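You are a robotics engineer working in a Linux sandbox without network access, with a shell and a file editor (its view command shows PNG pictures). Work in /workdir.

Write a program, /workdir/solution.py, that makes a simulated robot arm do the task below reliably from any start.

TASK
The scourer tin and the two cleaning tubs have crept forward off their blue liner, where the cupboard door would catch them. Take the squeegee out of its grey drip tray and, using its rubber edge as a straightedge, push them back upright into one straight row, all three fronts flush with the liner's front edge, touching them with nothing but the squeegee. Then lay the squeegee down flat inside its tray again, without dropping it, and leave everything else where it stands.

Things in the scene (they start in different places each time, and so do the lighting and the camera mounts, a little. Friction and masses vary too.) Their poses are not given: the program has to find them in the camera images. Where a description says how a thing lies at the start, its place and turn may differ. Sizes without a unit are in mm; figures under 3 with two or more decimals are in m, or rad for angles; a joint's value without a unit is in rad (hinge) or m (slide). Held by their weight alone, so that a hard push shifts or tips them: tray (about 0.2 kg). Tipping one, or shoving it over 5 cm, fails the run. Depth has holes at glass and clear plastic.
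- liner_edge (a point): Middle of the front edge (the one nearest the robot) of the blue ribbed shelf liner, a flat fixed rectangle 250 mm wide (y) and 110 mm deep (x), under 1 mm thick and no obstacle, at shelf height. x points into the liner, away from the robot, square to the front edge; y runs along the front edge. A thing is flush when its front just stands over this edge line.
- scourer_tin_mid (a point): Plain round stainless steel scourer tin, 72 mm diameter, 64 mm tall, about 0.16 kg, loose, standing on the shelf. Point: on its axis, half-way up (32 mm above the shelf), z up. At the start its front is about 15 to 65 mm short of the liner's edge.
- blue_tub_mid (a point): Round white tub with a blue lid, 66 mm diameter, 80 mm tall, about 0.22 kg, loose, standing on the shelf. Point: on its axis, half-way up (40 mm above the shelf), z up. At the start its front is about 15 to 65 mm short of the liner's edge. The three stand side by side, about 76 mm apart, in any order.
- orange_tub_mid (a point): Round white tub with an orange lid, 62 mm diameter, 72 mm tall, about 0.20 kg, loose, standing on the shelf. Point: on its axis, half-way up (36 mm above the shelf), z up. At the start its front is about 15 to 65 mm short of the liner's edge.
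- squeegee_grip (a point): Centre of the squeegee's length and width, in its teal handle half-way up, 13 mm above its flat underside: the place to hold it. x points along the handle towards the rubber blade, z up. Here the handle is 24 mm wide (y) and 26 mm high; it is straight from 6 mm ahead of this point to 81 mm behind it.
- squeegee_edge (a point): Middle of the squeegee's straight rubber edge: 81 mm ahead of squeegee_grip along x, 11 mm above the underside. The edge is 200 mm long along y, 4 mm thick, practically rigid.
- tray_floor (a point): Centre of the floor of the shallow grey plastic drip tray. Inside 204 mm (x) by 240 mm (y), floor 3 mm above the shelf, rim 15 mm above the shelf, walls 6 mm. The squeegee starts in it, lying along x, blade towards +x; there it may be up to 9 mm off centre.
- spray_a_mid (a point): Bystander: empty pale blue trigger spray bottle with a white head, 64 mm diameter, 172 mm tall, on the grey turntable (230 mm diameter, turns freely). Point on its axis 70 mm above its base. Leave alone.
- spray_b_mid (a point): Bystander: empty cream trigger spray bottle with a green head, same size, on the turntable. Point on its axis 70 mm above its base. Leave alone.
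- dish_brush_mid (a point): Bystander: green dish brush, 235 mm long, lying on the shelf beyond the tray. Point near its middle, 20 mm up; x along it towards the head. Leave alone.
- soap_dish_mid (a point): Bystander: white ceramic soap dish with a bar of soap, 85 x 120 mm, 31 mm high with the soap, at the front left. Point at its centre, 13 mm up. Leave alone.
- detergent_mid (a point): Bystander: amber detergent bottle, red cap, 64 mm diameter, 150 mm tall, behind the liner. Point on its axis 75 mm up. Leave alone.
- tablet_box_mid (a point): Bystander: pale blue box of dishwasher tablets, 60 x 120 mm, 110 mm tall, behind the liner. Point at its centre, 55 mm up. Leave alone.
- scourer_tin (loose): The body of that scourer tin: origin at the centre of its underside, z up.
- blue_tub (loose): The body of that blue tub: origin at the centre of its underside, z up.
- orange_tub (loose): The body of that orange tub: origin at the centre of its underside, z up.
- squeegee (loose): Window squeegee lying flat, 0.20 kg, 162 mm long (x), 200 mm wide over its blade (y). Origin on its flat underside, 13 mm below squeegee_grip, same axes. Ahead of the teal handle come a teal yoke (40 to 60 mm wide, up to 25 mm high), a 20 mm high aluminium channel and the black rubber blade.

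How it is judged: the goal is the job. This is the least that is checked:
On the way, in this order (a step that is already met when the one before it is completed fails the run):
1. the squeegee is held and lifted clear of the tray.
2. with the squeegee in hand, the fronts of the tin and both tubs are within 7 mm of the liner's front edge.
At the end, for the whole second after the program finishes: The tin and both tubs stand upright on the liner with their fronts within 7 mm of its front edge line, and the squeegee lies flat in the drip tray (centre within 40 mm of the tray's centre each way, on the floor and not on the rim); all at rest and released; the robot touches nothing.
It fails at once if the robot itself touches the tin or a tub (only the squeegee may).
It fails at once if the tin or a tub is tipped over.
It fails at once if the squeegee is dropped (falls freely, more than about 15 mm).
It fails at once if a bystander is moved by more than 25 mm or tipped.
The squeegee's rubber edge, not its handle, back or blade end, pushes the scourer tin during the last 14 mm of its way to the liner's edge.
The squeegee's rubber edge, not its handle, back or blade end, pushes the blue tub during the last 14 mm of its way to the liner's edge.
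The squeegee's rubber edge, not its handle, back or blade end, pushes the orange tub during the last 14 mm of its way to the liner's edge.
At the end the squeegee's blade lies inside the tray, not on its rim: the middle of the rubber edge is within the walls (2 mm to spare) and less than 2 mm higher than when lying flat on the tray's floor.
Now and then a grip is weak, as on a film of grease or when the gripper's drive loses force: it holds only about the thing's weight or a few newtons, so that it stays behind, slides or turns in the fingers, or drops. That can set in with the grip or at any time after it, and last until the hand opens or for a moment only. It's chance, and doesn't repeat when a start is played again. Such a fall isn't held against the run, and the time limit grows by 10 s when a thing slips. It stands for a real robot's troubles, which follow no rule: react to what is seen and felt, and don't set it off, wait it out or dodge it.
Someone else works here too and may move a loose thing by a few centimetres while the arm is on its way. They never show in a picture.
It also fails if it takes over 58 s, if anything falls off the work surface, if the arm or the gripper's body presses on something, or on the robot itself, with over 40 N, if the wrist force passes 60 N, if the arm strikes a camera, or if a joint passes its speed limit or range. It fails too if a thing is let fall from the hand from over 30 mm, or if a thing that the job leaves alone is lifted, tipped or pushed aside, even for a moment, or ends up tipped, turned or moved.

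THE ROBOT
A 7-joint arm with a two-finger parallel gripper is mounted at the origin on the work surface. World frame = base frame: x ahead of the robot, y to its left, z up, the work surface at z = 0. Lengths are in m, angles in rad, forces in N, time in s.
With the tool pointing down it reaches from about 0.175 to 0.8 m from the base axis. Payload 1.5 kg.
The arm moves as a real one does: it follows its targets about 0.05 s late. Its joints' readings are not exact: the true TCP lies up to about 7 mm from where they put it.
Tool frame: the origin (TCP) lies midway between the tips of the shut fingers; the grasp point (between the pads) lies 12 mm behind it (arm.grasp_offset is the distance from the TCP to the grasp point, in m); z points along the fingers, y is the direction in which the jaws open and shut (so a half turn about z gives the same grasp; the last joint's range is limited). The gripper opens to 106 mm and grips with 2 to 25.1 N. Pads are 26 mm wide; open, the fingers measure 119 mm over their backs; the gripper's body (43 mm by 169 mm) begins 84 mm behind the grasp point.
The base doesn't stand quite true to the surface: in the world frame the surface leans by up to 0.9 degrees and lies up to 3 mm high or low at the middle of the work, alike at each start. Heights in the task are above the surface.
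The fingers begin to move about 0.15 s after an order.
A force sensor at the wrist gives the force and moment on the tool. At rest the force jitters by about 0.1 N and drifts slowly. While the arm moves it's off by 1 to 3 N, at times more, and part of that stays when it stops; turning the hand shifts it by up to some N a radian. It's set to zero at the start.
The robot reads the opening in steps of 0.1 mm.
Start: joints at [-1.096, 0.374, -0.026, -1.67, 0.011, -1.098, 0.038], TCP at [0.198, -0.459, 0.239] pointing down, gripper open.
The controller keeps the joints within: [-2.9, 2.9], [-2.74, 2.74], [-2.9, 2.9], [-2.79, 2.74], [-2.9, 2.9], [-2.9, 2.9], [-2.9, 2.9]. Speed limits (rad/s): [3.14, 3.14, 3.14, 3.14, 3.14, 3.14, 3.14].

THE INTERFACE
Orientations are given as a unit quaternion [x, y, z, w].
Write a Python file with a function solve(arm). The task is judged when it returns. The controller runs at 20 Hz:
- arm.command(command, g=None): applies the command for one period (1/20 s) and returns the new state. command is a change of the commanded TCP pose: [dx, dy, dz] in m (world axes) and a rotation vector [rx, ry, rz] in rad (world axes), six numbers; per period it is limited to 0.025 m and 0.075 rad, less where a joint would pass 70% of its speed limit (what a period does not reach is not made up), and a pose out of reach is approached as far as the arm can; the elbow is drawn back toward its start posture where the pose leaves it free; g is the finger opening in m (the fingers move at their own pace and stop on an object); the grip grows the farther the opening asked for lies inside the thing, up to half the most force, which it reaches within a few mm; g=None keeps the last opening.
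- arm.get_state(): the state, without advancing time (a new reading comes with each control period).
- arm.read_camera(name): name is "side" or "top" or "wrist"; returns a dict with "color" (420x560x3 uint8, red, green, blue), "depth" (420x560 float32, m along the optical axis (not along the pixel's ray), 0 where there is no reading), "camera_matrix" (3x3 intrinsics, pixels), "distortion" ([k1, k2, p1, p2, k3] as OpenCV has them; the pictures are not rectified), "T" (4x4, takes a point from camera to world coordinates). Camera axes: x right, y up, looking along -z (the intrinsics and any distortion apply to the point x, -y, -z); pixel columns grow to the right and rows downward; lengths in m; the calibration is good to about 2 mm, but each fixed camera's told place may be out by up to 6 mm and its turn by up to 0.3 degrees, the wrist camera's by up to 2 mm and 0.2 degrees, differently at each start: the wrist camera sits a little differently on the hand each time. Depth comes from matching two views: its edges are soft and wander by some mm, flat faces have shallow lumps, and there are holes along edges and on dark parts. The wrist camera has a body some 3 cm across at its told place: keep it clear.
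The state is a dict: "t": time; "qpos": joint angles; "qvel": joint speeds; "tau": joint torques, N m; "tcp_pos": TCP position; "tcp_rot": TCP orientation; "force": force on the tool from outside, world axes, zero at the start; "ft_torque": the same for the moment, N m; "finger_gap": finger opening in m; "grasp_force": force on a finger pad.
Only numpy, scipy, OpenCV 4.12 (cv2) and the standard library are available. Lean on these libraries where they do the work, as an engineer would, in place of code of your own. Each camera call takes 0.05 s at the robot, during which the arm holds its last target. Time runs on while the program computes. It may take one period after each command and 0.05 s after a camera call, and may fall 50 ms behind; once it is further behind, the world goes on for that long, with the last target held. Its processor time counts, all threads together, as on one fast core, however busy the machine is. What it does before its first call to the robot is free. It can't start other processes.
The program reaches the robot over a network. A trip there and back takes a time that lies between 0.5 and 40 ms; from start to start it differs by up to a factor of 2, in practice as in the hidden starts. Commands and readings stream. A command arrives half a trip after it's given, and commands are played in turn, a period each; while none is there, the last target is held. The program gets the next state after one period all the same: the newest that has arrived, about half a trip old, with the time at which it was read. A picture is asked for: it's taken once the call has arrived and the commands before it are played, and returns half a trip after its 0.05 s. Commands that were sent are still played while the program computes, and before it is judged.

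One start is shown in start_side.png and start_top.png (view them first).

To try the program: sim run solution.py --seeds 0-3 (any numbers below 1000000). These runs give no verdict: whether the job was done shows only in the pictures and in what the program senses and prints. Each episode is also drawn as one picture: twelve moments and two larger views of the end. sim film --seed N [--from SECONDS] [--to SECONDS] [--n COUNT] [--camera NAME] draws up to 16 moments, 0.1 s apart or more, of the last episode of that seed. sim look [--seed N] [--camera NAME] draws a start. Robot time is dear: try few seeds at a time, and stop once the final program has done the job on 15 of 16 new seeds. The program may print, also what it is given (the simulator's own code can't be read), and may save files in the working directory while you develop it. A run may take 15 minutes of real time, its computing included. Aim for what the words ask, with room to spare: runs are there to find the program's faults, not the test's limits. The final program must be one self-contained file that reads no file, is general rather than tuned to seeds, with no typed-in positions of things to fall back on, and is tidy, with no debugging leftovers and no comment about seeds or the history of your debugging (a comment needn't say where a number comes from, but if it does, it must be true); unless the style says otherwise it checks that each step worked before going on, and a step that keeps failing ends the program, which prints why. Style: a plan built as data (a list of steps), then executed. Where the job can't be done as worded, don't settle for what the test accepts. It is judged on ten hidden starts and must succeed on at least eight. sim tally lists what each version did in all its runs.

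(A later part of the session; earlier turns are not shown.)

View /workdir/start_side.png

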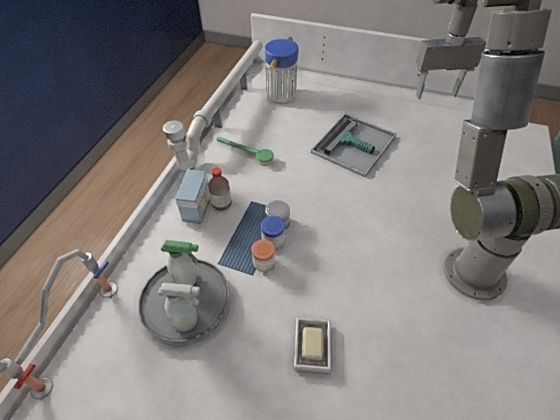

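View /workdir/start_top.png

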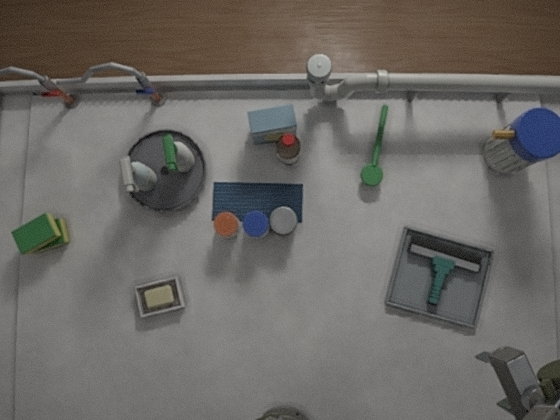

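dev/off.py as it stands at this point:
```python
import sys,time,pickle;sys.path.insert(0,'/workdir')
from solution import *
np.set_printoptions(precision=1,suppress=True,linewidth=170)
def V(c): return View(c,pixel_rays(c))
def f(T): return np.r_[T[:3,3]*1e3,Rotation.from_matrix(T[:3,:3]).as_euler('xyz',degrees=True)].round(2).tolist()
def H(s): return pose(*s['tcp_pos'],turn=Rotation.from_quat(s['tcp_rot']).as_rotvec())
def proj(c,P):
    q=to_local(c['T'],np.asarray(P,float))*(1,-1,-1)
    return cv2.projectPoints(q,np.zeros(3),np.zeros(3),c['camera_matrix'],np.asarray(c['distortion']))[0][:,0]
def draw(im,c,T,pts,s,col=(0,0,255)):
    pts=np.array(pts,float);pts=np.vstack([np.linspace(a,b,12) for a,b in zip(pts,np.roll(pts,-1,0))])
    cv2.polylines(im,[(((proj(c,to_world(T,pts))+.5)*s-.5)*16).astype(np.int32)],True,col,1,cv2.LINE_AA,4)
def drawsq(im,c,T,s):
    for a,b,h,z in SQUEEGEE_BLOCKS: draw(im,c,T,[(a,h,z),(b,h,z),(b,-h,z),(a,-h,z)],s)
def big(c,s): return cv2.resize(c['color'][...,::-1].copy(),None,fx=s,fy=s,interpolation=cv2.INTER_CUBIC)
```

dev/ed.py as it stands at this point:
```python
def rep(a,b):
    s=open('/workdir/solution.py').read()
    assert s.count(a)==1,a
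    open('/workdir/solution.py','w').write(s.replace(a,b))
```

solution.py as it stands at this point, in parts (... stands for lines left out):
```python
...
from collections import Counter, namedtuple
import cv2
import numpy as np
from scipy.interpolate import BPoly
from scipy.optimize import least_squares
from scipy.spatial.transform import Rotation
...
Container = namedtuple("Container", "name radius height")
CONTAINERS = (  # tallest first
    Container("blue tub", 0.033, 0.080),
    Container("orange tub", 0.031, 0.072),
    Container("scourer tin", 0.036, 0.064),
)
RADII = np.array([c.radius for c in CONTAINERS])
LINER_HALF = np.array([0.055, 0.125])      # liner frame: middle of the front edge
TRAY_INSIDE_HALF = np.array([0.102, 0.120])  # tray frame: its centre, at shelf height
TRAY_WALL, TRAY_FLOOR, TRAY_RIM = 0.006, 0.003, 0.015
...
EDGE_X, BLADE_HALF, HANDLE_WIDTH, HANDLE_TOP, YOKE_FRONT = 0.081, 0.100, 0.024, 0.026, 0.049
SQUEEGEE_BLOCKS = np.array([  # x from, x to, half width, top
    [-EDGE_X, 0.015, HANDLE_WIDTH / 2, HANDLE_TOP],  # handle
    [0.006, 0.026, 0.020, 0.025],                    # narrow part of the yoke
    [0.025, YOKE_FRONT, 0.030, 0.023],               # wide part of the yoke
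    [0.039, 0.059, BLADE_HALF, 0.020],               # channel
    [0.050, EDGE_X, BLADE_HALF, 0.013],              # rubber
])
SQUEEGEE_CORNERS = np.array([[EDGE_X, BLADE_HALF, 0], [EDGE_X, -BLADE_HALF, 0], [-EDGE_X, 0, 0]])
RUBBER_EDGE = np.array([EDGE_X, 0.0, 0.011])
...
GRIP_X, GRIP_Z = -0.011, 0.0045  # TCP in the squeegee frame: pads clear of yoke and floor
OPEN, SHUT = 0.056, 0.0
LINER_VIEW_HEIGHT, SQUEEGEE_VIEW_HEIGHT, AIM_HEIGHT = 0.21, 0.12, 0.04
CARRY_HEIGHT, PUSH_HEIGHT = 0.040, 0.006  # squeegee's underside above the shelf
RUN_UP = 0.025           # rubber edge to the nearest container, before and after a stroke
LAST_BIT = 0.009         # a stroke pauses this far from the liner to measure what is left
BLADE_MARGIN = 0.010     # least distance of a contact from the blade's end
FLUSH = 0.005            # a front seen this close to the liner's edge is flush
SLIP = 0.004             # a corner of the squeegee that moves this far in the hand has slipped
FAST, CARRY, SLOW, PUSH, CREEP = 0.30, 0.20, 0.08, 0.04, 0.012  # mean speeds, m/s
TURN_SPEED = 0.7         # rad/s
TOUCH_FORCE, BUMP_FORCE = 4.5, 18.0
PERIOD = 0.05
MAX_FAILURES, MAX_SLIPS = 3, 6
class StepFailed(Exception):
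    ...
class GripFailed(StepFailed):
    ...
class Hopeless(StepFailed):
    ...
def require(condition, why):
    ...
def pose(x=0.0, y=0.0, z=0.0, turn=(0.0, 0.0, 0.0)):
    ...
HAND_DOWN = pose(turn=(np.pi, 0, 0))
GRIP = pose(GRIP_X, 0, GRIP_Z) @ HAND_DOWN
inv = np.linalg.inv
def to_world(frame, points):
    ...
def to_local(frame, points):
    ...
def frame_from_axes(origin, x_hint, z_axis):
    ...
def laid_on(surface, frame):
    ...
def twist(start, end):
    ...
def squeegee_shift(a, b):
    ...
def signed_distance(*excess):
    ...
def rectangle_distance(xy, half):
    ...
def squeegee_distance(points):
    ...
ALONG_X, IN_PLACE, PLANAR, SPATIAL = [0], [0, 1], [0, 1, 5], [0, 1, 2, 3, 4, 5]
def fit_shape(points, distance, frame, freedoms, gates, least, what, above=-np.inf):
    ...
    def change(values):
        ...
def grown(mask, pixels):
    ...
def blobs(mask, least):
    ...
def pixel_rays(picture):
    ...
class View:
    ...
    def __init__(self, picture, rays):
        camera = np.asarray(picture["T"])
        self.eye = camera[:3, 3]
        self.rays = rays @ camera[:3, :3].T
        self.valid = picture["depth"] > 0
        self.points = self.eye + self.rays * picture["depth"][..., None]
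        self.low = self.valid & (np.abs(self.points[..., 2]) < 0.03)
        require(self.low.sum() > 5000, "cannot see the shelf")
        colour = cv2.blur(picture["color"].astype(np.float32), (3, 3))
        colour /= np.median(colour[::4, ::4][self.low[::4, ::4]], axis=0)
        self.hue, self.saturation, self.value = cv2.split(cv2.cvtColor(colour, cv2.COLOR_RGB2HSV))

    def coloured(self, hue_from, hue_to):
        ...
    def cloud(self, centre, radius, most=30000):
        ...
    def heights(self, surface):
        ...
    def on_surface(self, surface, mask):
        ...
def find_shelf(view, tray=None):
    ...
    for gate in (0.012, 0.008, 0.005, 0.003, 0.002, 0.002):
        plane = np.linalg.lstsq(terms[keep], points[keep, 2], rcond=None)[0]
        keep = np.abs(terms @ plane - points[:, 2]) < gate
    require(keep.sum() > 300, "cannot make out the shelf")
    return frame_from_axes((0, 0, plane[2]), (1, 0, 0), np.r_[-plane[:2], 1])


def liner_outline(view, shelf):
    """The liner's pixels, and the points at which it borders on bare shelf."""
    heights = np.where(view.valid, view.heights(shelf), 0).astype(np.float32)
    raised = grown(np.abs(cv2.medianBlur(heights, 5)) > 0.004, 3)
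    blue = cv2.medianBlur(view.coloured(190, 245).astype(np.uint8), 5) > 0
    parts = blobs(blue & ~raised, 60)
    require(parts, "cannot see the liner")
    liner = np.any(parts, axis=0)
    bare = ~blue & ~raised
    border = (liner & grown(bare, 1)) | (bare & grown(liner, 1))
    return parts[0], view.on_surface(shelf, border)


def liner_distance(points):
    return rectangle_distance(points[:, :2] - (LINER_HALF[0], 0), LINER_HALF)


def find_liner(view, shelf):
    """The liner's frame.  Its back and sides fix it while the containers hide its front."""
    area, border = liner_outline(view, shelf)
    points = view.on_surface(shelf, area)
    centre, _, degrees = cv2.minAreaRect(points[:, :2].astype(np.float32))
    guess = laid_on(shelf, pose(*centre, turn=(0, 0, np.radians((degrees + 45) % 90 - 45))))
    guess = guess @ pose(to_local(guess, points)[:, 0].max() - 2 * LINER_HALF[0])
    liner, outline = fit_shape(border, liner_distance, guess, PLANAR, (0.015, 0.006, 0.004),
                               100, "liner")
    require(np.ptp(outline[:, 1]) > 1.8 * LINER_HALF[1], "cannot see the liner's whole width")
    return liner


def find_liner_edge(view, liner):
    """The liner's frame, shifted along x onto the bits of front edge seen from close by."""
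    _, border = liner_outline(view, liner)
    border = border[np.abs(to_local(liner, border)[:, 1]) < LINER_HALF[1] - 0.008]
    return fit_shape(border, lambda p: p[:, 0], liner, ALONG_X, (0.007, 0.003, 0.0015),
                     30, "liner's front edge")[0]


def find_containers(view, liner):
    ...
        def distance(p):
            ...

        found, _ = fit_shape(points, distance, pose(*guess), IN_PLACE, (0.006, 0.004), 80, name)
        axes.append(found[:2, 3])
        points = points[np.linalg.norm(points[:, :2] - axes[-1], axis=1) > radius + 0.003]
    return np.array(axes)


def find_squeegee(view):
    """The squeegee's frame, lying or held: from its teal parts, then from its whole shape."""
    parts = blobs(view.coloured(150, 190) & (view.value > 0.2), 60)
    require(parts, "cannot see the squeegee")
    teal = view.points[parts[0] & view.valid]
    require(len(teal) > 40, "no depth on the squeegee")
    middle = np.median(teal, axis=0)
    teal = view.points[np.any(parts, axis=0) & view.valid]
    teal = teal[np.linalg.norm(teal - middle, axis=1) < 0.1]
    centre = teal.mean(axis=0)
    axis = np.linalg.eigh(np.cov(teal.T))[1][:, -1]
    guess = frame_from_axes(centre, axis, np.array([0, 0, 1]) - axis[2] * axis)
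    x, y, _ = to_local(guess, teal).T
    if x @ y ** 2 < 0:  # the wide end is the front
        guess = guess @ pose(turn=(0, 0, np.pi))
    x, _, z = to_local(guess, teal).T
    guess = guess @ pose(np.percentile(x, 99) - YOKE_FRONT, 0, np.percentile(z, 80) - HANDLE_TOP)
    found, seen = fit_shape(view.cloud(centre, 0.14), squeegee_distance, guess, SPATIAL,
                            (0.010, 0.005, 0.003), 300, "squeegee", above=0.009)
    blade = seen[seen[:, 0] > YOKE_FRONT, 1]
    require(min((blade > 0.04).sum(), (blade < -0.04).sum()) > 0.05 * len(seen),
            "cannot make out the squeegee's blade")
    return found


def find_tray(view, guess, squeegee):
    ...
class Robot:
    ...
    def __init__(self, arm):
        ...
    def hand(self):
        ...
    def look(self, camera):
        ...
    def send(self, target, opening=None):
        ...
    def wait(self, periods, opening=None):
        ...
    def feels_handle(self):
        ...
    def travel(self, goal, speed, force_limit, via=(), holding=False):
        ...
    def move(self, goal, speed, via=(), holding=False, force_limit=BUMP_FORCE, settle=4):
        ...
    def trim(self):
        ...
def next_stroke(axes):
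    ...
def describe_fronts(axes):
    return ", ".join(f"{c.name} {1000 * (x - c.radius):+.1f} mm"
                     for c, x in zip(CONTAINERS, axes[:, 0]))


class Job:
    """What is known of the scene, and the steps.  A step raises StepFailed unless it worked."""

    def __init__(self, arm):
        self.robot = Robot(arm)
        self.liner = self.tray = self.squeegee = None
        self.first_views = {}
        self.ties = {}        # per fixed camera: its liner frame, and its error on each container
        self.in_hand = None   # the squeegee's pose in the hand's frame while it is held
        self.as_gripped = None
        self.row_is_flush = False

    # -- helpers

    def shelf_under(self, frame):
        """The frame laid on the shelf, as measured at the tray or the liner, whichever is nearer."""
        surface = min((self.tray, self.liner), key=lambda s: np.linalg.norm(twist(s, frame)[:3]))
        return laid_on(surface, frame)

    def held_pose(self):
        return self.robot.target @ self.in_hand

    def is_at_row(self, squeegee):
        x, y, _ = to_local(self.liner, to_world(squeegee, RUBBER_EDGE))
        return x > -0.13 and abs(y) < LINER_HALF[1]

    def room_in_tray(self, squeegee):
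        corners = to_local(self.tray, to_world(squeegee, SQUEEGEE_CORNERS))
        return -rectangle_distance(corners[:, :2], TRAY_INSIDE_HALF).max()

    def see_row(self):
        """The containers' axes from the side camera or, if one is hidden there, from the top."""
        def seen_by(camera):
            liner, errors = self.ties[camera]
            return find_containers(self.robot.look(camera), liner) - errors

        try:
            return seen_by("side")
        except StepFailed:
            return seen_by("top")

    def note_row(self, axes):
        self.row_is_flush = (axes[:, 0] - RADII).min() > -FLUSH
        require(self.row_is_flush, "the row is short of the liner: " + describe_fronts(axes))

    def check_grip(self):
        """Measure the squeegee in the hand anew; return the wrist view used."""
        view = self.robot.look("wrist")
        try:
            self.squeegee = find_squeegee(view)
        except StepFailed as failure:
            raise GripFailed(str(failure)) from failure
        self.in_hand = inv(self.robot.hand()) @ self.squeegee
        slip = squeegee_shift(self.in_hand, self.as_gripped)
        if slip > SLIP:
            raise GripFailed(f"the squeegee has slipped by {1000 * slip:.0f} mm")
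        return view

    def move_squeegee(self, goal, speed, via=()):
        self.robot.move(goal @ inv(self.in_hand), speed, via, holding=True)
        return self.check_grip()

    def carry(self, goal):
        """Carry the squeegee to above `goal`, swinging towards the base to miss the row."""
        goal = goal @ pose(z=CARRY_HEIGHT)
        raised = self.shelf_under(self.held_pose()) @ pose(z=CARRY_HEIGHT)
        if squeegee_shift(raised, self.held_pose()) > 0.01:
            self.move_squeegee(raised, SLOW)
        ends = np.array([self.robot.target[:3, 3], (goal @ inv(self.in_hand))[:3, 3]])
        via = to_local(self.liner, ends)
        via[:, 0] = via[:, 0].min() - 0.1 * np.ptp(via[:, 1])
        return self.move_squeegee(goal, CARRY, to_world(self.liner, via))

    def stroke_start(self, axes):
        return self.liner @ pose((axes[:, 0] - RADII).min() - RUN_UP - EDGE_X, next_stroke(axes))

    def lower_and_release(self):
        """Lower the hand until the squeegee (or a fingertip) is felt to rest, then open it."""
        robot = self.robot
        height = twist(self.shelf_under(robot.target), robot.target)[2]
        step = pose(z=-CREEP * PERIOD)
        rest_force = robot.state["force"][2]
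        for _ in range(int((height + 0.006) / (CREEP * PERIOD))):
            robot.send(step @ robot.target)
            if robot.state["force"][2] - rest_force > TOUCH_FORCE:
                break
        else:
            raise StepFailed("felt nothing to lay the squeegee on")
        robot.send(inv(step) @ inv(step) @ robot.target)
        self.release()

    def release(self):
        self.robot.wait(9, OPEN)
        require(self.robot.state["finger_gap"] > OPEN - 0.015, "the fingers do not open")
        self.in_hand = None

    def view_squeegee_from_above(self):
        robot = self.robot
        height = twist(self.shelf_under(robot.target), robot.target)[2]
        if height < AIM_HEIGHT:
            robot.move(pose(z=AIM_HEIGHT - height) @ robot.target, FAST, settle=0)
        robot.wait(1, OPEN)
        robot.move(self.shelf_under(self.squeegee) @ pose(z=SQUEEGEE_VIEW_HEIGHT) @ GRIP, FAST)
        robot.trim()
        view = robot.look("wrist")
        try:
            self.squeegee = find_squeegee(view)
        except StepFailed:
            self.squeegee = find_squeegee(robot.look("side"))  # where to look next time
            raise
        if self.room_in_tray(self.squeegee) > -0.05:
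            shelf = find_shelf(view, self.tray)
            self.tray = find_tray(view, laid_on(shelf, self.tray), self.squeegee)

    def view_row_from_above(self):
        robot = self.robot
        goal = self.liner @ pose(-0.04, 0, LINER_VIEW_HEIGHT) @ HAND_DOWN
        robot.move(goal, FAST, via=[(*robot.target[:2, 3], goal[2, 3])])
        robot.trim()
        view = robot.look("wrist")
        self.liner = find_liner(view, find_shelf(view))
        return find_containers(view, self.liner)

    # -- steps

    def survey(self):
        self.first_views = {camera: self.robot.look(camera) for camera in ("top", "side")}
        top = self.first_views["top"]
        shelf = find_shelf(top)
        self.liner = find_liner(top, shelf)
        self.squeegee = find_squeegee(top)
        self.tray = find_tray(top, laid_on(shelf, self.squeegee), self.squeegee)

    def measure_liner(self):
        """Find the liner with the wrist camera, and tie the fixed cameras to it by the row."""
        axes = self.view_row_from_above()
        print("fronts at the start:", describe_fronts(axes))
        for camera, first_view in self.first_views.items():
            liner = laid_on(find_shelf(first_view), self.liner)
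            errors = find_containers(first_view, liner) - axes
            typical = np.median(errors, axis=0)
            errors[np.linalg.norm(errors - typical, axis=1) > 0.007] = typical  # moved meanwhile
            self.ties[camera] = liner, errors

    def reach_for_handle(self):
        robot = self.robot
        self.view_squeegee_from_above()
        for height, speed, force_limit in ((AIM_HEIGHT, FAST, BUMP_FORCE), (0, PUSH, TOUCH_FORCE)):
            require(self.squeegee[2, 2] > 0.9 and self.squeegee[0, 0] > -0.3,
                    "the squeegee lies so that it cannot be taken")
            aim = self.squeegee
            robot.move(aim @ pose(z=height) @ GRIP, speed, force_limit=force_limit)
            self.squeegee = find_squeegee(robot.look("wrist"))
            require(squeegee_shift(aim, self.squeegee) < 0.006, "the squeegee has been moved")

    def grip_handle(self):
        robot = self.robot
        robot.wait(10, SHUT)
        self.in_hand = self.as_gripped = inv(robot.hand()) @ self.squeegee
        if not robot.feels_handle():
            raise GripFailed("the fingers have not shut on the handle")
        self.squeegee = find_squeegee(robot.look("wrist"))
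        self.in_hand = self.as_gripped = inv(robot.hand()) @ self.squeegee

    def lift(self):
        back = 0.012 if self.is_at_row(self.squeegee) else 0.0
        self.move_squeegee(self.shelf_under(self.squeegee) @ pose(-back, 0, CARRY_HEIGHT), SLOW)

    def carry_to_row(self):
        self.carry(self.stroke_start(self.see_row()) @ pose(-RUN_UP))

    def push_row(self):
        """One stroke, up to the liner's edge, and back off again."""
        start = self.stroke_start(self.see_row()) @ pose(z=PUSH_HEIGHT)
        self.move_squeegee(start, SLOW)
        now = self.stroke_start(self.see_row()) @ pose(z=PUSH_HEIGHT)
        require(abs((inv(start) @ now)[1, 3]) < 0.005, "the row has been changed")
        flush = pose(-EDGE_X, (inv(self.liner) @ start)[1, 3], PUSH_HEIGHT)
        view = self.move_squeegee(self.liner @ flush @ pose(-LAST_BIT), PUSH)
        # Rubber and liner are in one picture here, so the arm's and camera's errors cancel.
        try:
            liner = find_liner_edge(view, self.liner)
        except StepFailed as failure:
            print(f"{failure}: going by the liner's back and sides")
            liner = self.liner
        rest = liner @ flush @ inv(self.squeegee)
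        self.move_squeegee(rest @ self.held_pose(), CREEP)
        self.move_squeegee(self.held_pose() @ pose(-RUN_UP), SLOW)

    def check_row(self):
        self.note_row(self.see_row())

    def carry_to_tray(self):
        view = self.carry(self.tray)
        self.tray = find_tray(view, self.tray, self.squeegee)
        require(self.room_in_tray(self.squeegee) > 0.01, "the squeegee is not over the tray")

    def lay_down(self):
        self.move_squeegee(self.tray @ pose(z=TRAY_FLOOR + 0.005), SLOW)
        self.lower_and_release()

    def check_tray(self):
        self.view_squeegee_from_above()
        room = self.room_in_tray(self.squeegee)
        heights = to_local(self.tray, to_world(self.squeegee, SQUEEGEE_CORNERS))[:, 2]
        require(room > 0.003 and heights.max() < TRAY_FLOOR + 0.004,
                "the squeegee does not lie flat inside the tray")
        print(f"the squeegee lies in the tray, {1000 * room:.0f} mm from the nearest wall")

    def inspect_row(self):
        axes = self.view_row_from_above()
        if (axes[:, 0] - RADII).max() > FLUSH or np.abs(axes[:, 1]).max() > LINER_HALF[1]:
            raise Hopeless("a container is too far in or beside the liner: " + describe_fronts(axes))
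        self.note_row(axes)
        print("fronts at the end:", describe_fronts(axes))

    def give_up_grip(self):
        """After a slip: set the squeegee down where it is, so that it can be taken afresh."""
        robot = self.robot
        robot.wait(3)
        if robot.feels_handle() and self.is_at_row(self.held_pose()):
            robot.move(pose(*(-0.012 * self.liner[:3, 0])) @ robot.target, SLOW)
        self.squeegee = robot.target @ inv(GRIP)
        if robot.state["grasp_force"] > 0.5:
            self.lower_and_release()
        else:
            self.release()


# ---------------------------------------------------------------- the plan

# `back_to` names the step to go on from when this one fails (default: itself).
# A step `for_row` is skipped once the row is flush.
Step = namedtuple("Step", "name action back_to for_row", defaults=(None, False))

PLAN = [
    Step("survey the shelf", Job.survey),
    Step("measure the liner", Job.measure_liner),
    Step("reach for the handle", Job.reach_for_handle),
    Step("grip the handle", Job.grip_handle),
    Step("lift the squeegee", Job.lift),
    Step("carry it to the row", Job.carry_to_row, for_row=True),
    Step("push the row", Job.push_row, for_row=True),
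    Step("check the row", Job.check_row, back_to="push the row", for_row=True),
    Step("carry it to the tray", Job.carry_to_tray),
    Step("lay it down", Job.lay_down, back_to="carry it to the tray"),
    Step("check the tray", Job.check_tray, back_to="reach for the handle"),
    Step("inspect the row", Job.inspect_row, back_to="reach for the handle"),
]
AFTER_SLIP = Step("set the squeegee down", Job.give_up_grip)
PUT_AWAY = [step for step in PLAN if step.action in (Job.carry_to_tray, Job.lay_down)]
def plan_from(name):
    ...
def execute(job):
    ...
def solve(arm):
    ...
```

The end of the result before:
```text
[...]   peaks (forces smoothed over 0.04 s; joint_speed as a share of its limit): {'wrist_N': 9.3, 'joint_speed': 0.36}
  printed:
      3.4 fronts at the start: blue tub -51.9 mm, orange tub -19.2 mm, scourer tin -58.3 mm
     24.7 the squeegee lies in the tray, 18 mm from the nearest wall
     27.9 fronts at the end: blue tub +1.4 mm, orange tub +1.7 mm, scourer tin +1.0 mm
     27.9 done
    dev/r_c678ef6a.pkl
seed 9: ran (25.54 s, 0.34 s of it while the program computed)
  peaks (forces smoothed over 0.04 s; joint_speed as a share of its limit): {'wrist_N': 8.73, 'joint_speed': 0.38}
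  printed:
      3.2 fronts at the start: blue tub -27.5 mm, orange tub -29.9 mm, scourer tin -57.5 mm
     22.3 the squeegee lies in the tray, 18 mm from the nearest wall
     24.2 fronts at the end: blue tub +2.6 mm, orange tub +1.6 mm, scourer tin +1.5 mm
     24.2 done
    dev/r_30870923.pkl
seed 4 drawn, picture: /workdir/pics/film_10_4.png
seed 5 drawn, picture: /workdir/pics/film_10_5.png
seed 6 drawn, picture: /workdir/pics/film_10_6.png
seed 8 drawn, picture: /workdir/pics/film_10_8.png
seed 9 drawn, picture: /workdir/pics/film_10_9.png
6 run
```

```bash
cd /workdir/dev; cat > t3.py <<'E'
from off import *
rect=[(0,.125,0),(.11,.125,0),(.11,-.125,0),(0,-.125,0)]
def one(c,k,x0,y0):
    v=V(c);sh=find_shelf(v);im=big(c,k);im=cv2.convertScaleAbs(im,alpha=1.6)
    try: draw(im,c,find_liner(v,sh),rect,k)
    except StepFailed as e: print(e)
    for p in proj(c,liner_outline(v,sh)[1]): cv2.circle(im,tuple(((p+.5)*k).astype(int).tolist()),1,(0,255,255),-1)
    return im[y0*k:y0*k+600,x0*k:x0*k+960]
S,C=pickle.load(open('r_70c9dea1.pkl','rb'));a=one(C[0][3],5,170,110)
S,C=pickle.load(open('r_f5b47112.pkl','rb'));W=[c for t,n,s,c in C if n=='wrist']
cv2.imwrite('../m.png',np.vstack([np.hstack([a,one(C[0][3],5,170,110)]),np.hstack([one(W[0],3,140,0),one(W[-1],3,140,0)])]))
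for fn,rs in (('r_ea9376a4.pkl',[(7.8,14)]),('r_520c9a6c.pkl',[(8,16),(21,23)])):
  S,C=pickle.load(open(fn,'rb'))
  for a,b in rs:
    for t,s in [x for x in S if a<x[1]['t']<b][::3]:
        Rm=H(s)[:3,:3];print(t[:10],round(s['t'],2),s['tcp_pos']*1e3,round(s['grasp_force'],1),round(s['finger_gap']*1e3,1),s['force']@Rm,s['ft_torque']@Rm*1e3)
E
python3 t3.py
```

View /workdir/m.png

```text
cannot see the liner's whole width
grip the h 7.88 [ 489.9 -384.1   14.4] 0.0 56.0 [1.6 0.4 0.1] [  8.3  31.5 -21.1]
grip the h 8.03 [ 489.6 -384.    14.1] 0.0 52.4 [ 1.3  0.2 -0. ] [  1.1  28.7 -17.5]
grip the h 8.18 [ 490.  -384.    14.3] 12.7 23.9 [ 0.7  0.3 -2.4] [ 84.5 -16.1 -64.4]
grip the h 8.32 [ 490.1 -384.1   14.3] 12.5 23.9 [ 1.1 -0.1 -0.2] [ 99.5   0.6 -19.9]
lift the s 8.6 [ 489.1 -383.4   15.4] 12.5 23.9 [1.3 0.8 2.9] [-65.5  44.6 -24.2]
lift the s 8.75 [ 488.9 -383.9   31.7] 12.5 23.9 [1.5 0.1 2.7] [ -2.2 -30.2 -11. ]
lift the s 8.9 [ 489.7 -384.8   49.4] 12.5 23.9 [ 1.6 -0.3  1.4] [ 11.  -31.3 -10.2]
lift the s 9.05 [ 489.  -384.9   52.8] 12.5 23.9 [1.  0.3 1.8] [-23.7 -27.5 -16.4]
set the sq 9.27 [ 488.2 -384.8   52.1] 12.5 23.9 [1.3 0.4 2.1] [ 10.  -58.8 -17.8]
set the sq 9.42 [ 488.2 -385.    52. ] 12.5 23.9 [1.4 0.2 2.1] [  2.6 -31.5 -12.9]
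set the sq 9.57 [ 487.9 -385.5   50.2] 12.5 23.9 [1.1 0.7 1.9] [ -5.1 -43.3 -16. ]
set the sq 9.72 [ 488.5 -385.5   48.6] 12.5 23.9 [1.3 0.3 1.8] [ -3.1 -36.1 -14.7]
set the sq 9.87 [ 488.9 -385.5   46.9] 12.5 23.9 [1.4 0.7 1.6] [  9.7 -43.2 -11.9]
set the sq 10.02 [ 489.1 -385.4   45.2] 12.5 23.9 [1.4 0.7 2.1] [  1.9 -34.6 -11.3]
set the sq 10.17 [ 488.7 -385.1   43.1] 12.5 23.9 [1.4 0.5 1.8] [  0.7 -40.9 -17. ]
set the sq 10.32 [ 488.6 -385.    41.3] 12.5 23.9 [1.3 0.4 2.2] [  3.3 -50.3 -14.4]
set the sq 10.47 [ 488.6 -385.    39.4] 12.5 23.9 [1.2 0.5 1.9] [  2.2 -48.4 -11. ]
set the sq 10.62 [ 488.5 -385.    37.6] 12.5 23.9 [1.2 0.3 2. ] [  4.4 -40.9 -10.9]
set the sq 10.77 [ 488.5 -385.    35.8] 12.5 23.9 [1.4 0.6 2. ] [  8.7 -45.5  -7.4]
set the sq 10.92 [ 488.5 -385.    34. ] 12.5 23.9 [1.4 0.1 2. ] [  8.6 -50.5 -10.9]
set the sq 11.07 [ 488.5 -385.    32.2] 12.5 23.9 [1.5 0.1 1.6] [ -3.9 -34.8 -25.3]
set the sq 11.22 [ 488.5 -385.    30.4] 12.5 23.9 [1.3 0.5 1.7] [  2.5 -36.2 -22.1]
set the sq 11.37 [ 488.5 -385.    28.6] 12.5 23.9 [0.9 0.3 1.8] [ -0.3 -50.1 -11.7]
set the sq 11.52 [ 488.5 -385.    26.8] 12.5 23.9 [1.5 0.2 2.2] [  3.1 -39.1  -8.9]
set the sq 11.67 [ 488.5 -385.    25. ] 12.5 23.9 [1.6 0.  2.1] [  2.8 -36.7  -2. ]
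set the sq 11.82 [ 488.5 -385.    23.2] 12.5 23.9 [1.5 0.6 2. ] [  6.  -37.8 -13.5]
set the sq 11.97 [ 488.5 -385.    21.4] 12.5 23.9 [1.3 0.6 1.7] [  8.9 -44.5  -9.8]
set the sq 12.12 [ 489.  -385.4   20.4] 12.5 23.9 [ 1.1  0.3 -1.4] [159.6  89.4 -33.2]
set the sq 12.27 [ 489.1 -385.9   18.9] 12.6 23.9 [ 0.8 -0.  -2.1] [ 71.4 104.4 -41.9]
set the sq 12.42 [ 488.6 -385.8   16.5] 12.5 23.9 [ 0.4  0.7 -2.2] [-12.9  99.8 -17.5]
set the sq 12.57 [ 488.6 -385.7   15. ] 12.6 23.9 [ 0.3  0.4 -5.5] [ 59.1 -10.   -9.9]
set the sq 12.72 [ 488.6 -385.7   15. ] 12.6 23.9 [ 0.2  0.2 -6.2] [ 93.  -19.2  -2.2]
set the sq 12.87 [ 488.  -383.9   13.2] 0.0 36.1 [ 1.2 -0.1  0.5] [ 42.3   1.3 -13.7]
set the sq 13.02 [ 487.9 -384.    13.4] 0.0 54.9 [ 1.  -0.2 -0.1] [  5.3   9.4 -13.3]
reach for  13.17 [ 487.6 -383.8   14.3] 0.0 56.0 [1.7 0.6 0.8] [-10.   52.  -18.1]
reach for  13.32 [ 487.7 -384.    29.4] 0.0 56.0 [ 0.7 -0.1 -0.6] [  2.   37.1 -14. ]
reach for  13.47 [ 489.3 -385.8   47.9] 0.0 56.0 [ 1.6  0.6 -1. ] [  0.7  29.6 -17. ]
reach for  13.62 [ 487.9 -384.3   48.2] 0.0 56.0 [1.  0.1 1.1] [  0.5  24.5 -14.4]
reach for  13.77 [ 487.  -383.6   66.1] 0.0 56.0 [0.6 0.8 1. ] [ -0.6  43.4 -13.2]
reach for  13.92 [ 487.4 -384.3  100.3] 0.0 56.0 [1.3 0.5 0.3] [  5.9  35.3 -11.2]
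reach for  8.01 [ 473.4 -414.9   14.9] 0.0 56.0 [-0.5  0.7 -0.2] [-39.8 -40.1 -46. ]
grip the h 8.28 [ 473.2 -414.7   14.7] 0.0 56.0 [-0.6  0.7  0.1] [-27.2 -51.4 -46.4]
grip the h 8.43 [ 473.2 -414.7   14.8] 0.0 45.4 [-0.4  0.8  0.6] [-42.5 -49.8 -34.5]
grip the h 8.57 [ 473.  -414.4   14.5] 12.5 23.9 [-0.6  0.8 -0.3] [-38.9 -86.1 -37.6]
lift the s 8.84 [ 473.2 -414.6   14.5] 12.5 23.9 [-0.9  0.5  0.4] [  32.5 -110.9  -50.9]
lift the s 8.99 [ 471.2 -412.9   18.1] 12.5 23.9 [-1.5  0.8  2.9] [   7.9 -186.1  -51.3]
lift the s 9.14 [ 472.6 -414.8   37.8] 12.5 23.9 [-0.5  1.2  1.1] [ -65.3 -102.5  -40.7]
lift the s 9.29 [ 472.4 -414.9   51.8] 12.5 23.9 [-0.7  1.1  1.5] [ -42.4 -110.1  -39.2]
lift the s 9.44 [ 471.7 -414.    52.1] 12.5 23.9 [-1.   0.4  2.4] [  -2.8 -155.6  -43.4]
carry it t 9.77 [ 471.7 -414.1   51.9] 12.5 23.9 [-0.6  0.8  2. ] [ -23.5 -107.3  -41.8]
carry it t 9.92 [ 467.3 -412.4   50.7] 12.5 23.9 [-0.4  0.1  2.1] [-22.2 -71.4 -41.7]
carry it t 10.07 [ 453.8 -410.6   50.9] 12.5 23.9 [-0.7  0.8  1.5] [ -10.  -133.6  -42.8]
carry it t 10.22 [ 436.7 -404.9   51.1] 12.5 23.9 [0.  1.2 1.9] [-61.4 -76.9 -35.1]
carry it t 10.37 [ 415.8 -392.3   50.8] 12.5 23.9 [-1.   1.5  1.8] [-79.3 -95.4 -44.5]
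carry it t 10.52 [ 394.2 -370.6   50.5] 12.6 23.9 [-1.7  1.3  1.9] [ -91.6 -126.3  -40.3]
carry it t 10.67 [ 374.6 -337.4   50. ] 12.5 23.9 [-0.9  0.5  2.4] [ -89.  -125.3  -41.5]
carry it t 10.82 [ 358.5 -293.2   49.4] 12.5 23.9 [-0.5  0.6  2.6] [ -89.5 -113.8  -46.6]
carry it t 10.97 [ 346.9 -239.6   48.7] 12.5 23.9 [-0.7  0.6  1.1] [ -72.6 -132.4  -33.6]
carry it t 11.12 [ 340.3 -179.9   47.8] 12.5 23.9 [0.5 1.  1.4] [ -69.2 -130.7  -49.5]
carry it t 11.27 [ 338.5 -118.4   46.9] 12.6 23.9 [-1.  -0.7  2.8] [ -41.2 -129.6  -46.9]
carry it t 11.42 [340.7 -59.9  46.1] 12.5 23.9 [-1.   0.5  1.7] [ -22.9 -130.1  -44.1]
carry it t 11.57 [344.8  -8.6  45.8] 12.5 23.9 [-0.6  0.4  2.4] [  -9.6 -170.6  -48. ]
carry it t 11.72 [351.7  32.2  45.3] 12.5 23.9 [-1.   1.1  1.5] [  -7.1 -122.5  -43. ]
carry it t 11.87 [359.1  61.4  45. ] 12.6 23.9 [-0.5  1.2  1.5] [   2.3 -126.8  -45.5]
carry it t 12.02 [366.2  79.8  44.7] 12.5 23.9 [-0.5  0.9  1.5] [  -4.3 -116.   -47. ]
carry it t 12.17 [371.6  88.5  43.6] 12.5 23.9 [-0.5  0.7  1.7] [ -14.4 -117.4  -40.8]
carry it t 12.32 [376.   91.6  43. ] 12.5 23.9 [-1.   0.5  1.9] [ -36.7 -118.2  -46.9]
carry it t 12.47 [378.7  93.2  42.8] 12.6 23.9 [-0.2  0.5  2.1] [ -27.7 -116.7  -33.6]
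carry it t 12.62 [379.8  93.2  42.7] 12.5 23.9 [-0.4  0.9  2. ] [ -41.3 -119.6  -46.2]
carry it t 12.77 [379.9  93.3  42.6] 12.5 23.9 [-0.7  1.2  1.7] [ -31.3 -115.1  -51.8]
set the sq 13.03 [380.   93.3  42.4] 12.5 23.9 [-0.6  1.1  2. ] [ -37.9 -123.1  -40.4]
set the sq 13.18 [378.4  93.2  42.5] 12.6 23.9 [0.5 1.3 2.5] [-59.4  18.5 -32.1]
set the sq 13.33 [366.5  94.4  42.3] 12.6 23.9 [-1.4  0.5  2. ] [ -37.  -221.4  -36.7]
set the sq 13.48 [367.3  94.5  42.4] 12.5 23.9 [-1.   0.7  2.1] [ -46.1 -153.8  -39.8]
set the sq 13.63 [368.3  94.6  42.1] 12.5 23.9 [-0.9  1.   2.1] [ -41.2 -124.4  -45.6]
set the sq 13.78 [368.6  94.7  40. ] 12.5 23.9 [-0.5  0.9  1.7] [-32.6 -98.1 -44.7]
set the sq 13.93 [368.2  94.5  37.9] 12.6 23.9 [-0.2  0.9  1.8] [ -41.1 -122.3  -34.3]
set the sq 14.08 [368.   94.4  36. ] 12.5 23.9 [-0.7  0.9  2.3] [ -45.4 -115.6  -43.2]
set the sq 14.23 [368.   94.3  34.1] 12.5 23.9 [-0.2  0.7  1.8] [ -36.7 -104.2  -43.7]
set the sq 14.38 [368.   94.3  32.3] 12.6 23.9 [-0.4  0.9  2.1] [ -39.  -118.2  -36.3]
set the sq 14.53 [367.9  94.3  30.5] 12.5 23.9 [-0.9  0.9  1.7] [ -48. -117.  -48.]
set the sq 14.68 [367.9  94.3  28.7] 12.5 23.9 [-0.6  0.9  1.7] [ -49.8 -119.1  -41.2]
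set the sq 14.83 [368.   94.3  26.9] 12.5 23.9 [-0.7  1.1  1.4] [ -38.7 -120.3  -49.5]
set the sq 14.98 [368.   94.3  25.1] 12.5 23.9 [-0.5  0.7  1.9] [ -43.9 -127.5  -47.5]
set the sq 15.13 [367.9  94.3  23.3] 12.6 23.9 [-0.5  0.9  1.8] [ -45.1 -120.7  -43.8]
set the sq 15.28 [368.2  94.2  21.7] 12.6 23.9 [-1.4  0.8 -1.9] [-157.7  -25.5  -35.3]
set the sq 15.43 [368.3  94.3  20.1] 12.5 23.9 [-1.1  0.8 -2.3] [-98.4  -4.7 -32.5]
set the sq 15.58 [368.1  94.3  18.1] 12.6 23.9 [-1.4  1.  -2.2] [-86.5   7.  -27.8]
set the sq 15.73 [368.   94.3  16.1] 12.6 23.9 [-1.1  0.9 -2. ] [-87.7   4.6 -39.4]
set the sq 15.88 [367.9  94.3  14.3] 12.6 23.9 [-1.3  0.7 -2.2] [-73.    3.2 -43. ]
grip the h 21.02 [369.3  93.3   3.1] 0.0 35.4 [-0.7  1.  -0.2] [-38.7 -55.  -37.3]
grip the h 21.18 [369.3  93.2   3.1] 12.5 23.9 [-0.4  0.7  0.1] [  1.  -48.2 -52.6]
lift the s 21.44 [369.   93.    3.3] 12.5 23.9 [0.2 1.1 2.2] [-16.  -29.3 -26.9]
lift the s 21.59 [365.1  93.2  12.8] 12.5 23.9 [-0.6  1.   2.3] [ -37.6 -106.1  -37.3]
lift the s 21.74 [360.2  93.9  30.3] 12.5 23.9 [-0.5  1.3  1.9] [ -44.3 -102.7  -33.4]
lift the s 21.89 [356.6  94.5  42.3] 12.5 23.9 [-0.7  0.6  1.2] [ -50.3 -129.   -40.2]
lift the s 22.04 [355.5  94.2  42.9] 12.5 23.9 [-1.   1.3  2.1] [ -75.2 -178.2  -30.2]
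set the sq 22.31 [355.7  94.1  42.5] 12.5 23.9 [-0.3  0.7  2.1] [ -27.4 -101.3  -38.6]
set the sq 22.46 [355.9  93.9  42.3] 12.5 23.9 [-0.4  1.   1.5] [ -33.7 -118.3  -38.4]
set the sq 22.61 [356.2  94.   40.3] 12.6 23.9 [-0.6  0.7  2. ] [ -36.4 -119.3  -48.9]
set the sq 22.76 [356.   94.   38.4] 12.6 23.9 [-0.2  1.   1.8] [ -33.8 -111.6  -36.6]
set the sq 22.91 [356.   94.1  36.6] 12.5 23.9 [-0.7  0.8  2.1] [ -44.2 -109.8  -41.4]
```

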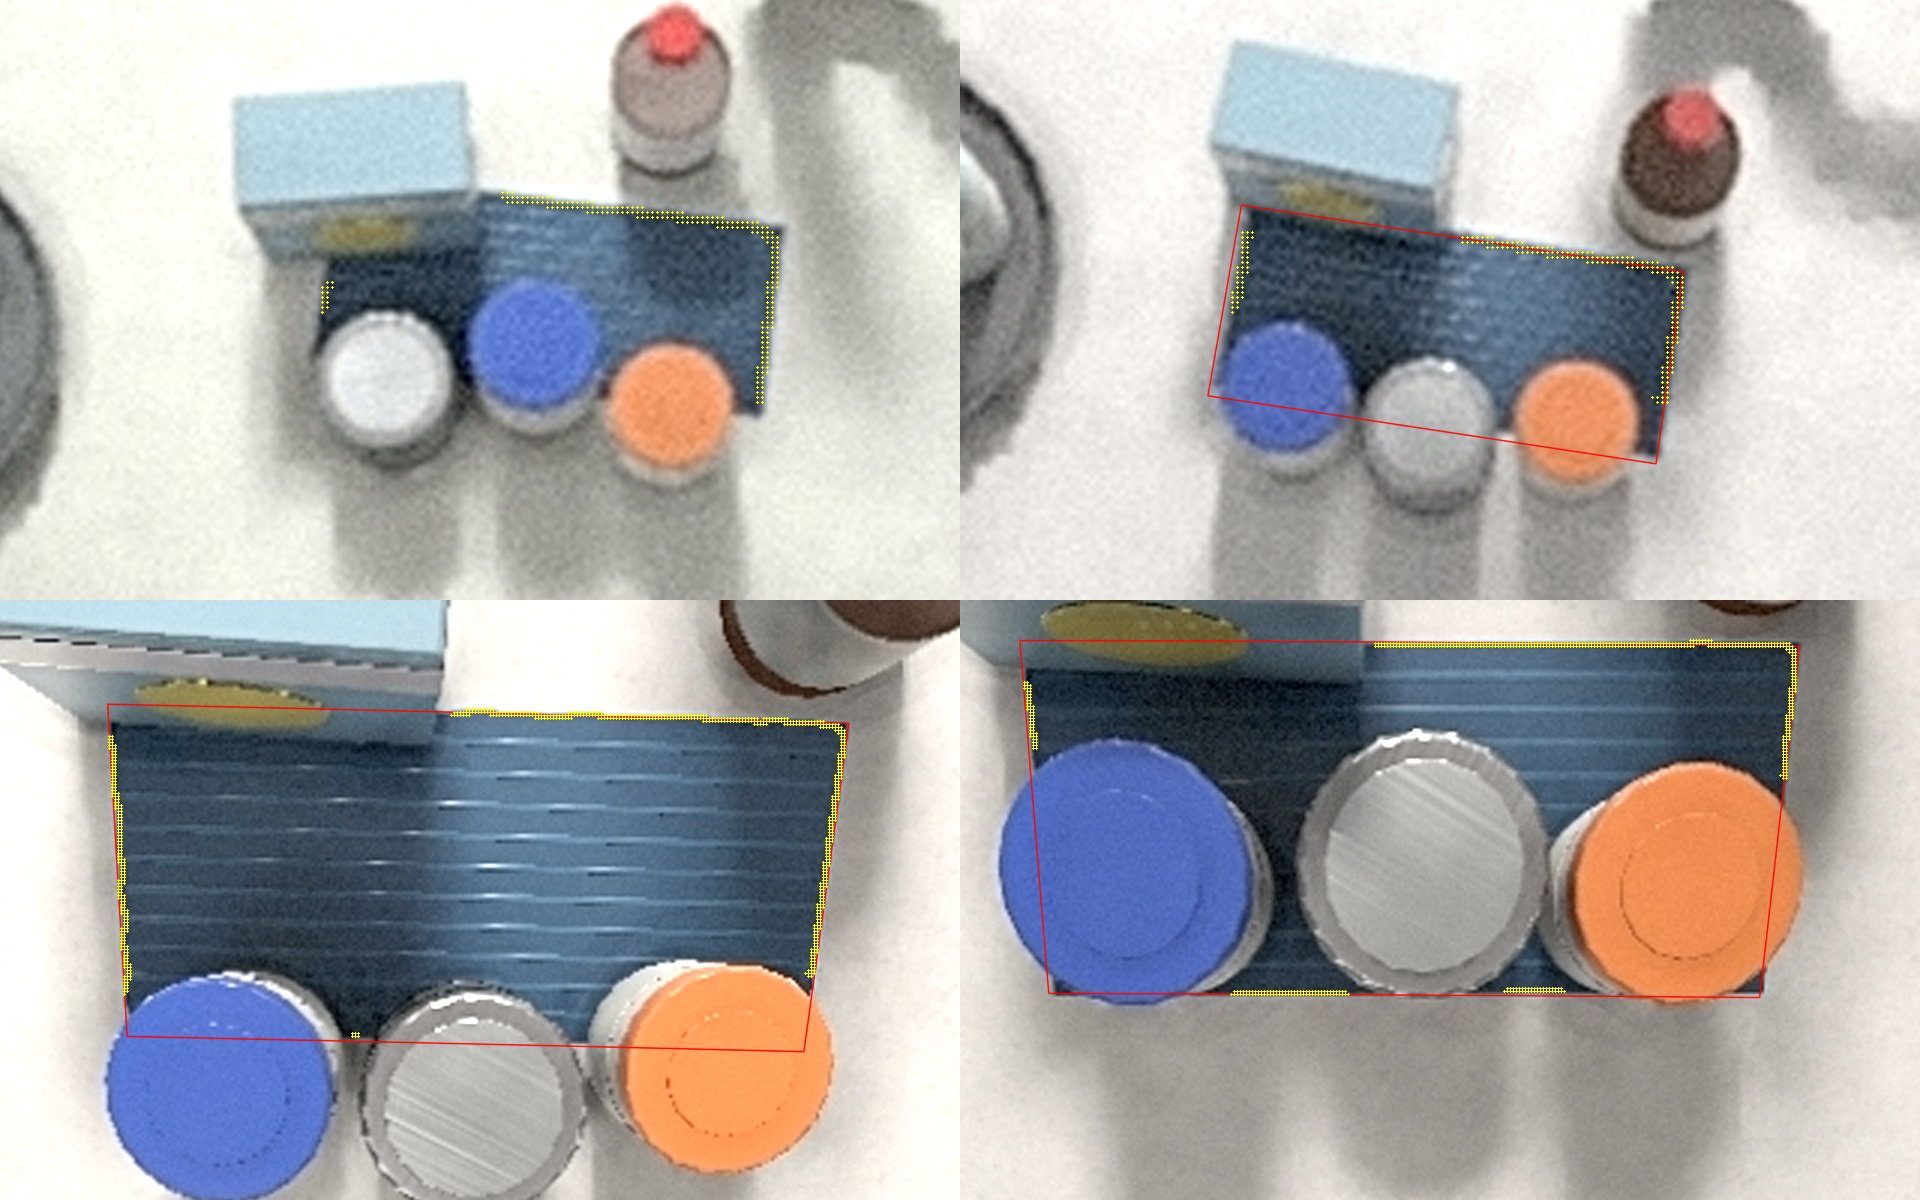

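```bash
cd /workdir/dev; cat >> ed.py <<'E'
def between(a,b,new):
    s=open('/workdir/solution.py').read()
    assert s.count(a)==1,a
    i=s.index(a);j=s.index(b,i+1)
    open('/workdir/solution.py','w').write(s[:i]+new+s[j:])
E
python3 - <<'E'
from ed import *
between("def liner_outline","def liner_distance",'''def liner_outline(view, shelf):
    """Points on the liner, and the points at which it borders on bare shelf."""
    heights = np.where(view.valid, view.heights(shelf), 0).astype(np.float32)
    flat = ~grown(np.abs(cv2.medianBlur(heights, 5)) > 0.004, 3)
    blue = cv2.medianBlur(view.coloured(190, 245).astype(np.uint8), 5) > 0
    parts = blobs(blue & flat, 40)
    require(parts, "cannot see the liner")
    liner = np.any(parts, axis=0)
    area = view.on_surface(shelf, liner)
    middle = view.on_surface(shelf, parts[0]).mean(axis=0)
    area = area[np.linalg.norm(area - middle, axis=1) < 2 * LINER_HALF[1]]

    def local_brightness(mask):
        weight = mask.astype(np.float32)
        return cv2.blur(view.grey * weight, (11, 11)) / (cv2.blur(weight, (11, 11)) + 1e-6)

    # Colour fades out before the true edge, which lies where the brightness is half-way.
    fringe = grown(liner, 3)
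    half_way = (local_brightness(liner) + local_brightness(flat & ~fringe)) / 2
    liner |= fringe & flat & (view.grey < half_way)
    bare = flat & ~liner
    border = (liner & grown(bare, 1)) | (bare & grown(liner, 1))
    return area, view.on_surface(shelf, border)


''')
between("def find_liner(","def find_liner_edge",'''def find_liner(view, shelf):
    """The liner's frame.  Its back and sides fix it while the containers hide its front."""
    area, border = liner_outline(view, shelf)
    guesses = []
    for yaw in np.radians(np.arange(-40, 41, 2)):
        turned = shelf @ pose(turn=(0, 0, yaw))
        (_, right, _), (back, left, _) = np.percentile(to_local(turned, area), (0.3, 99.7), axis=0)
        guesses += [turned @ pose(back - 2 * LINER_HALF[0], y)
                    for y in (left - LINER_HALF[1], right + LINER_HALF[1])]
    guess = min(guesses, key=lambda g: np.abs(liner_distance(to_local(g, border))).clip(0, 0.01).sum())
    liner, outline = fit_shape(border, liner_distance, guess, PLANAR, (0.012, 0.006, 0.004),
                               60, "liner")
    require(len(outline) > 0.5 * len(border), "the blue patch is not shaped like the liner")
    return liner


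''')
rep('''        self.hue, self.saturation, self.value = cv2.split(cv2.cvtColor(colour, cv2.COLOR_RGB2HSV))
''','''        self.hue, self.saturation, _ = cv2.split(cv2.cvtColor(colour, cv2.COLOR_RGB2HSV))
        self.grey = cv2.cvtColor(colour, cv2.COLOR_RGB2GRAY)
''')
rep("(view.value > 0.2)","(view.grey > 0.15)")
rep('''def find_squeegee(view):''','''def room_behind(view, liner, axes):
    """How far past flush the row could go before a container met something behind it."""
    points = to_local(liner, view.cloud(liner[:3, 3], 0.18))
    points = points[(points[:, 2] > 0.015) & (points[:, 2] < CONTAINERS[0].height)]
    gaps = np.linalg.norm(points[:, None, :2] - axes, axis=2) - RADII
    x, y, _ = points[(gaps.min(axis=1) > 0.012) & (points[:, 0] > RADII.max())].T
    room = np.inf
    for (_, axis_y), radius in zip(axes, RADII):
        in_lane = np.abs(y - axis_y) < radius
        free = x[in_lane] - radius - np.sqrt(radius ** 2 - (y[in_lane] - axis_y) ** 2)
        if len(free) > 60:
            room = min(room, np.sort(free)[30])  # not the very nearest: those may be strays
    return room


def find_squeegee(view):''')
E
cat > t4.py <<'E'
from off import *
import glob,os
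rect=[(0,.125,0),(.11,.125,0),(.11,-.125,0),(0,-.125,0)]
for fn in sys.argv[1:] or sorted(glob.glob('r_*.pkl'),key=os.path.getmtime):
    S,C=pickle.load(open(fn,'rb'));W=[(t,c) for t,n,s,c in C if n=='wrist']
    v=V(C[0][3]);print(fn,'top',f(find_liner(v,find_shelf(v))))
    if not W: continue
    v=V(W[0][1]);t0=time.process_time();l0=find_liner(v,find_shelf(v));dt=time.process_time()-t0
    d=liner_distance(to_local(l0,liner_outline(v,l0)[1]))
    print('  wrist',f(l0),'bias',round(np.median(d)*1e3,2),'inl',round((abs(d)<.004).mean(),2),'room',round(room_behind(v,l0,find_containers(v,l0))*1e3,1),round(dt,2))
    v=V(W[-1][1]);l1=find_liner(v,find_shelf(v));print('  end',f(inv(l0)@l1),describe_fronts(find_containers(v,l1)))
    for t,c in W:
        if t=='push the row':
            v=V(c);b=f(inv(l0)@find_squeegee(v)@pose(EDGE_X))
            if -14<b[0]<-5: print('  pause',b,'edge',f(inv(l0)@find_liner_edge(v,l0))[0])
            elif b[0]>-5: print('  final',b)
E
python3 t4.py
```

```text
r_f5b47112.pkl top [656.19, 30.88, 8.88, -0.6, -0.7, -8.81]
  wrist [656.73, 28.07, 6.03, -0.37, -1.23, -9.15] bias -0.17 inl 1.0 room 34.6 0.04
  end [0.67, -0.08, 0.11, -0.01, -0.01, 0.04] blue tub +1.7 mm, orange tub +0.4 mm, scourer tin +1.4 mm
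  pause [-10.14, 0.49, 5.63, -0.03, 0.22, -0.02] edge -0.13
  final [0.45, 0.5, 6.19, -0.12, 0.02, -0.05]
r_3d24c55d.pkl top [606.78, 47.01, 2.09, -0.95, -0.41, 1.82]
  wrist [612.16, 49.27, 4.63, -0.41, -1.07, 1.06] bias 0.07 inl 1.0 room inf 0.05
  end [0.28, -0.2, 0.18, -0.0, -0.01, 0.0] blue tub +1.5 mm, orange tub +0.6 mm, scourer tin +1.4 mm
  pause [-10.19, -2.18, 6.24, -0.03, -0.04, -0.02] edge -0.43
  final [0.22, 0.3, 6.24, -0.06, -0.07, -0.07]
r_70c9dea1.pkl top [671.13, 25.48, 3.2, -0.7, -0.82, -5.43]
r_4c4f2bcf.pkl top [620.61, -30.99, 3.16, -0.86, -0.56, -2.45]
  wrist [628.19, -32.73, 6.71, -0.46, -1.15, -3.18] bias 0.03 inl 1.0 room 40.0 0.04
  end [0.14, -0.02, -0.08, 0.0, 0.0, 0.01] blue tub +1.4 mm, orange tub +0.3 mm, scourer tin +1.2 mm
  pause [-10.71, 1.27, 6.41, -0.1, 0.15, -0.08] edge -0.54
  final [0.06, 3.2, 6.48, -0.07, -0.2, -0.1]
r_c678ef6a.pkl top [613.99, 82.01, 2.03, -0.85, -0.38, 5.76]
  wrist [620.38, 86.69, 4.62, -0.62, -1.06, 5.22] bias -0.06 inl 1.0 room 58.2 0.06
  end [0.55, 0.27, -0.03, -0.0, -0.0, -0.01] blue tub +0.4 mm, orange tub +1.1 mm, scourer tin +0.5 mm
  pause [-10.18, -2.82, 6.16, -0.11, 0.12, -0.11] edge -0.23
  final [0.36, 0.06, 6.52, -0.03, -0.23, 0.21]
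r_ea9376a4.pkl top [611.43, 69.46, 0.18, -0.56, -0.54, -8.93]
  wrist [620.7, 65.52, 2.83, -0.19, -1.13, -9.12] bias -0.13 inl 0.95 room inf 0.06
  end [0.32, 0.11, 0.01, -0.0, -0.02, -0.07] blue tub +1.9 mm, orange tub +0.7 mm, scourer tin +1.6 mm
  pause [-10.13, -0.9, 5.32, 0.01, 0.11, 0.18] edge 0.16
  final [0.81, -0.47, 6.46, 0.01, -0.16, 0.09]
r_520c9a6c.pkl top [574.75, 73.81, -5.87, -0.67, -0.48, -4.64]
  wrist [582.2, 72.48, 3.37, -0.33, -1.19, -5.15] bias -0.2 inl 1.0 room inf 0.05
  end [0.32, 0.35, 0.01, -0.01, 0.01, -0.23] blue tub +0.6 mm, orange tub +1.3 mm, scourer tin +0.7 mm
  pause [-10.07, 0.06, 5.36, 0.0, 0.15, -0.12] edge -0.42
  final [0.07, 1.47, 6.05, -0.05, 0.01, -0.36]
r_30870923.pkl top [594.48, 33.21, 2.14, -0.76, -0.52, 0.52]
  wrist [594.49, 27.66, 5.0, -0.53, -1.27, 0.16] bias -0.04 inl 1.0 room inf 0.07
  end [0.5, -0.03, 0.07, -0.02, 0.01, 0.01] blue tub +1.4 mm, orange tub +0.9 mm, scourer tin +1.1 mm
  pause [-10.83, -1.24, 5.83, 0.03, 0.14, 0.1] edge -0.59
  final [0.09, 1.32, 6.32, 0.01, -0.04, -0.06]
```

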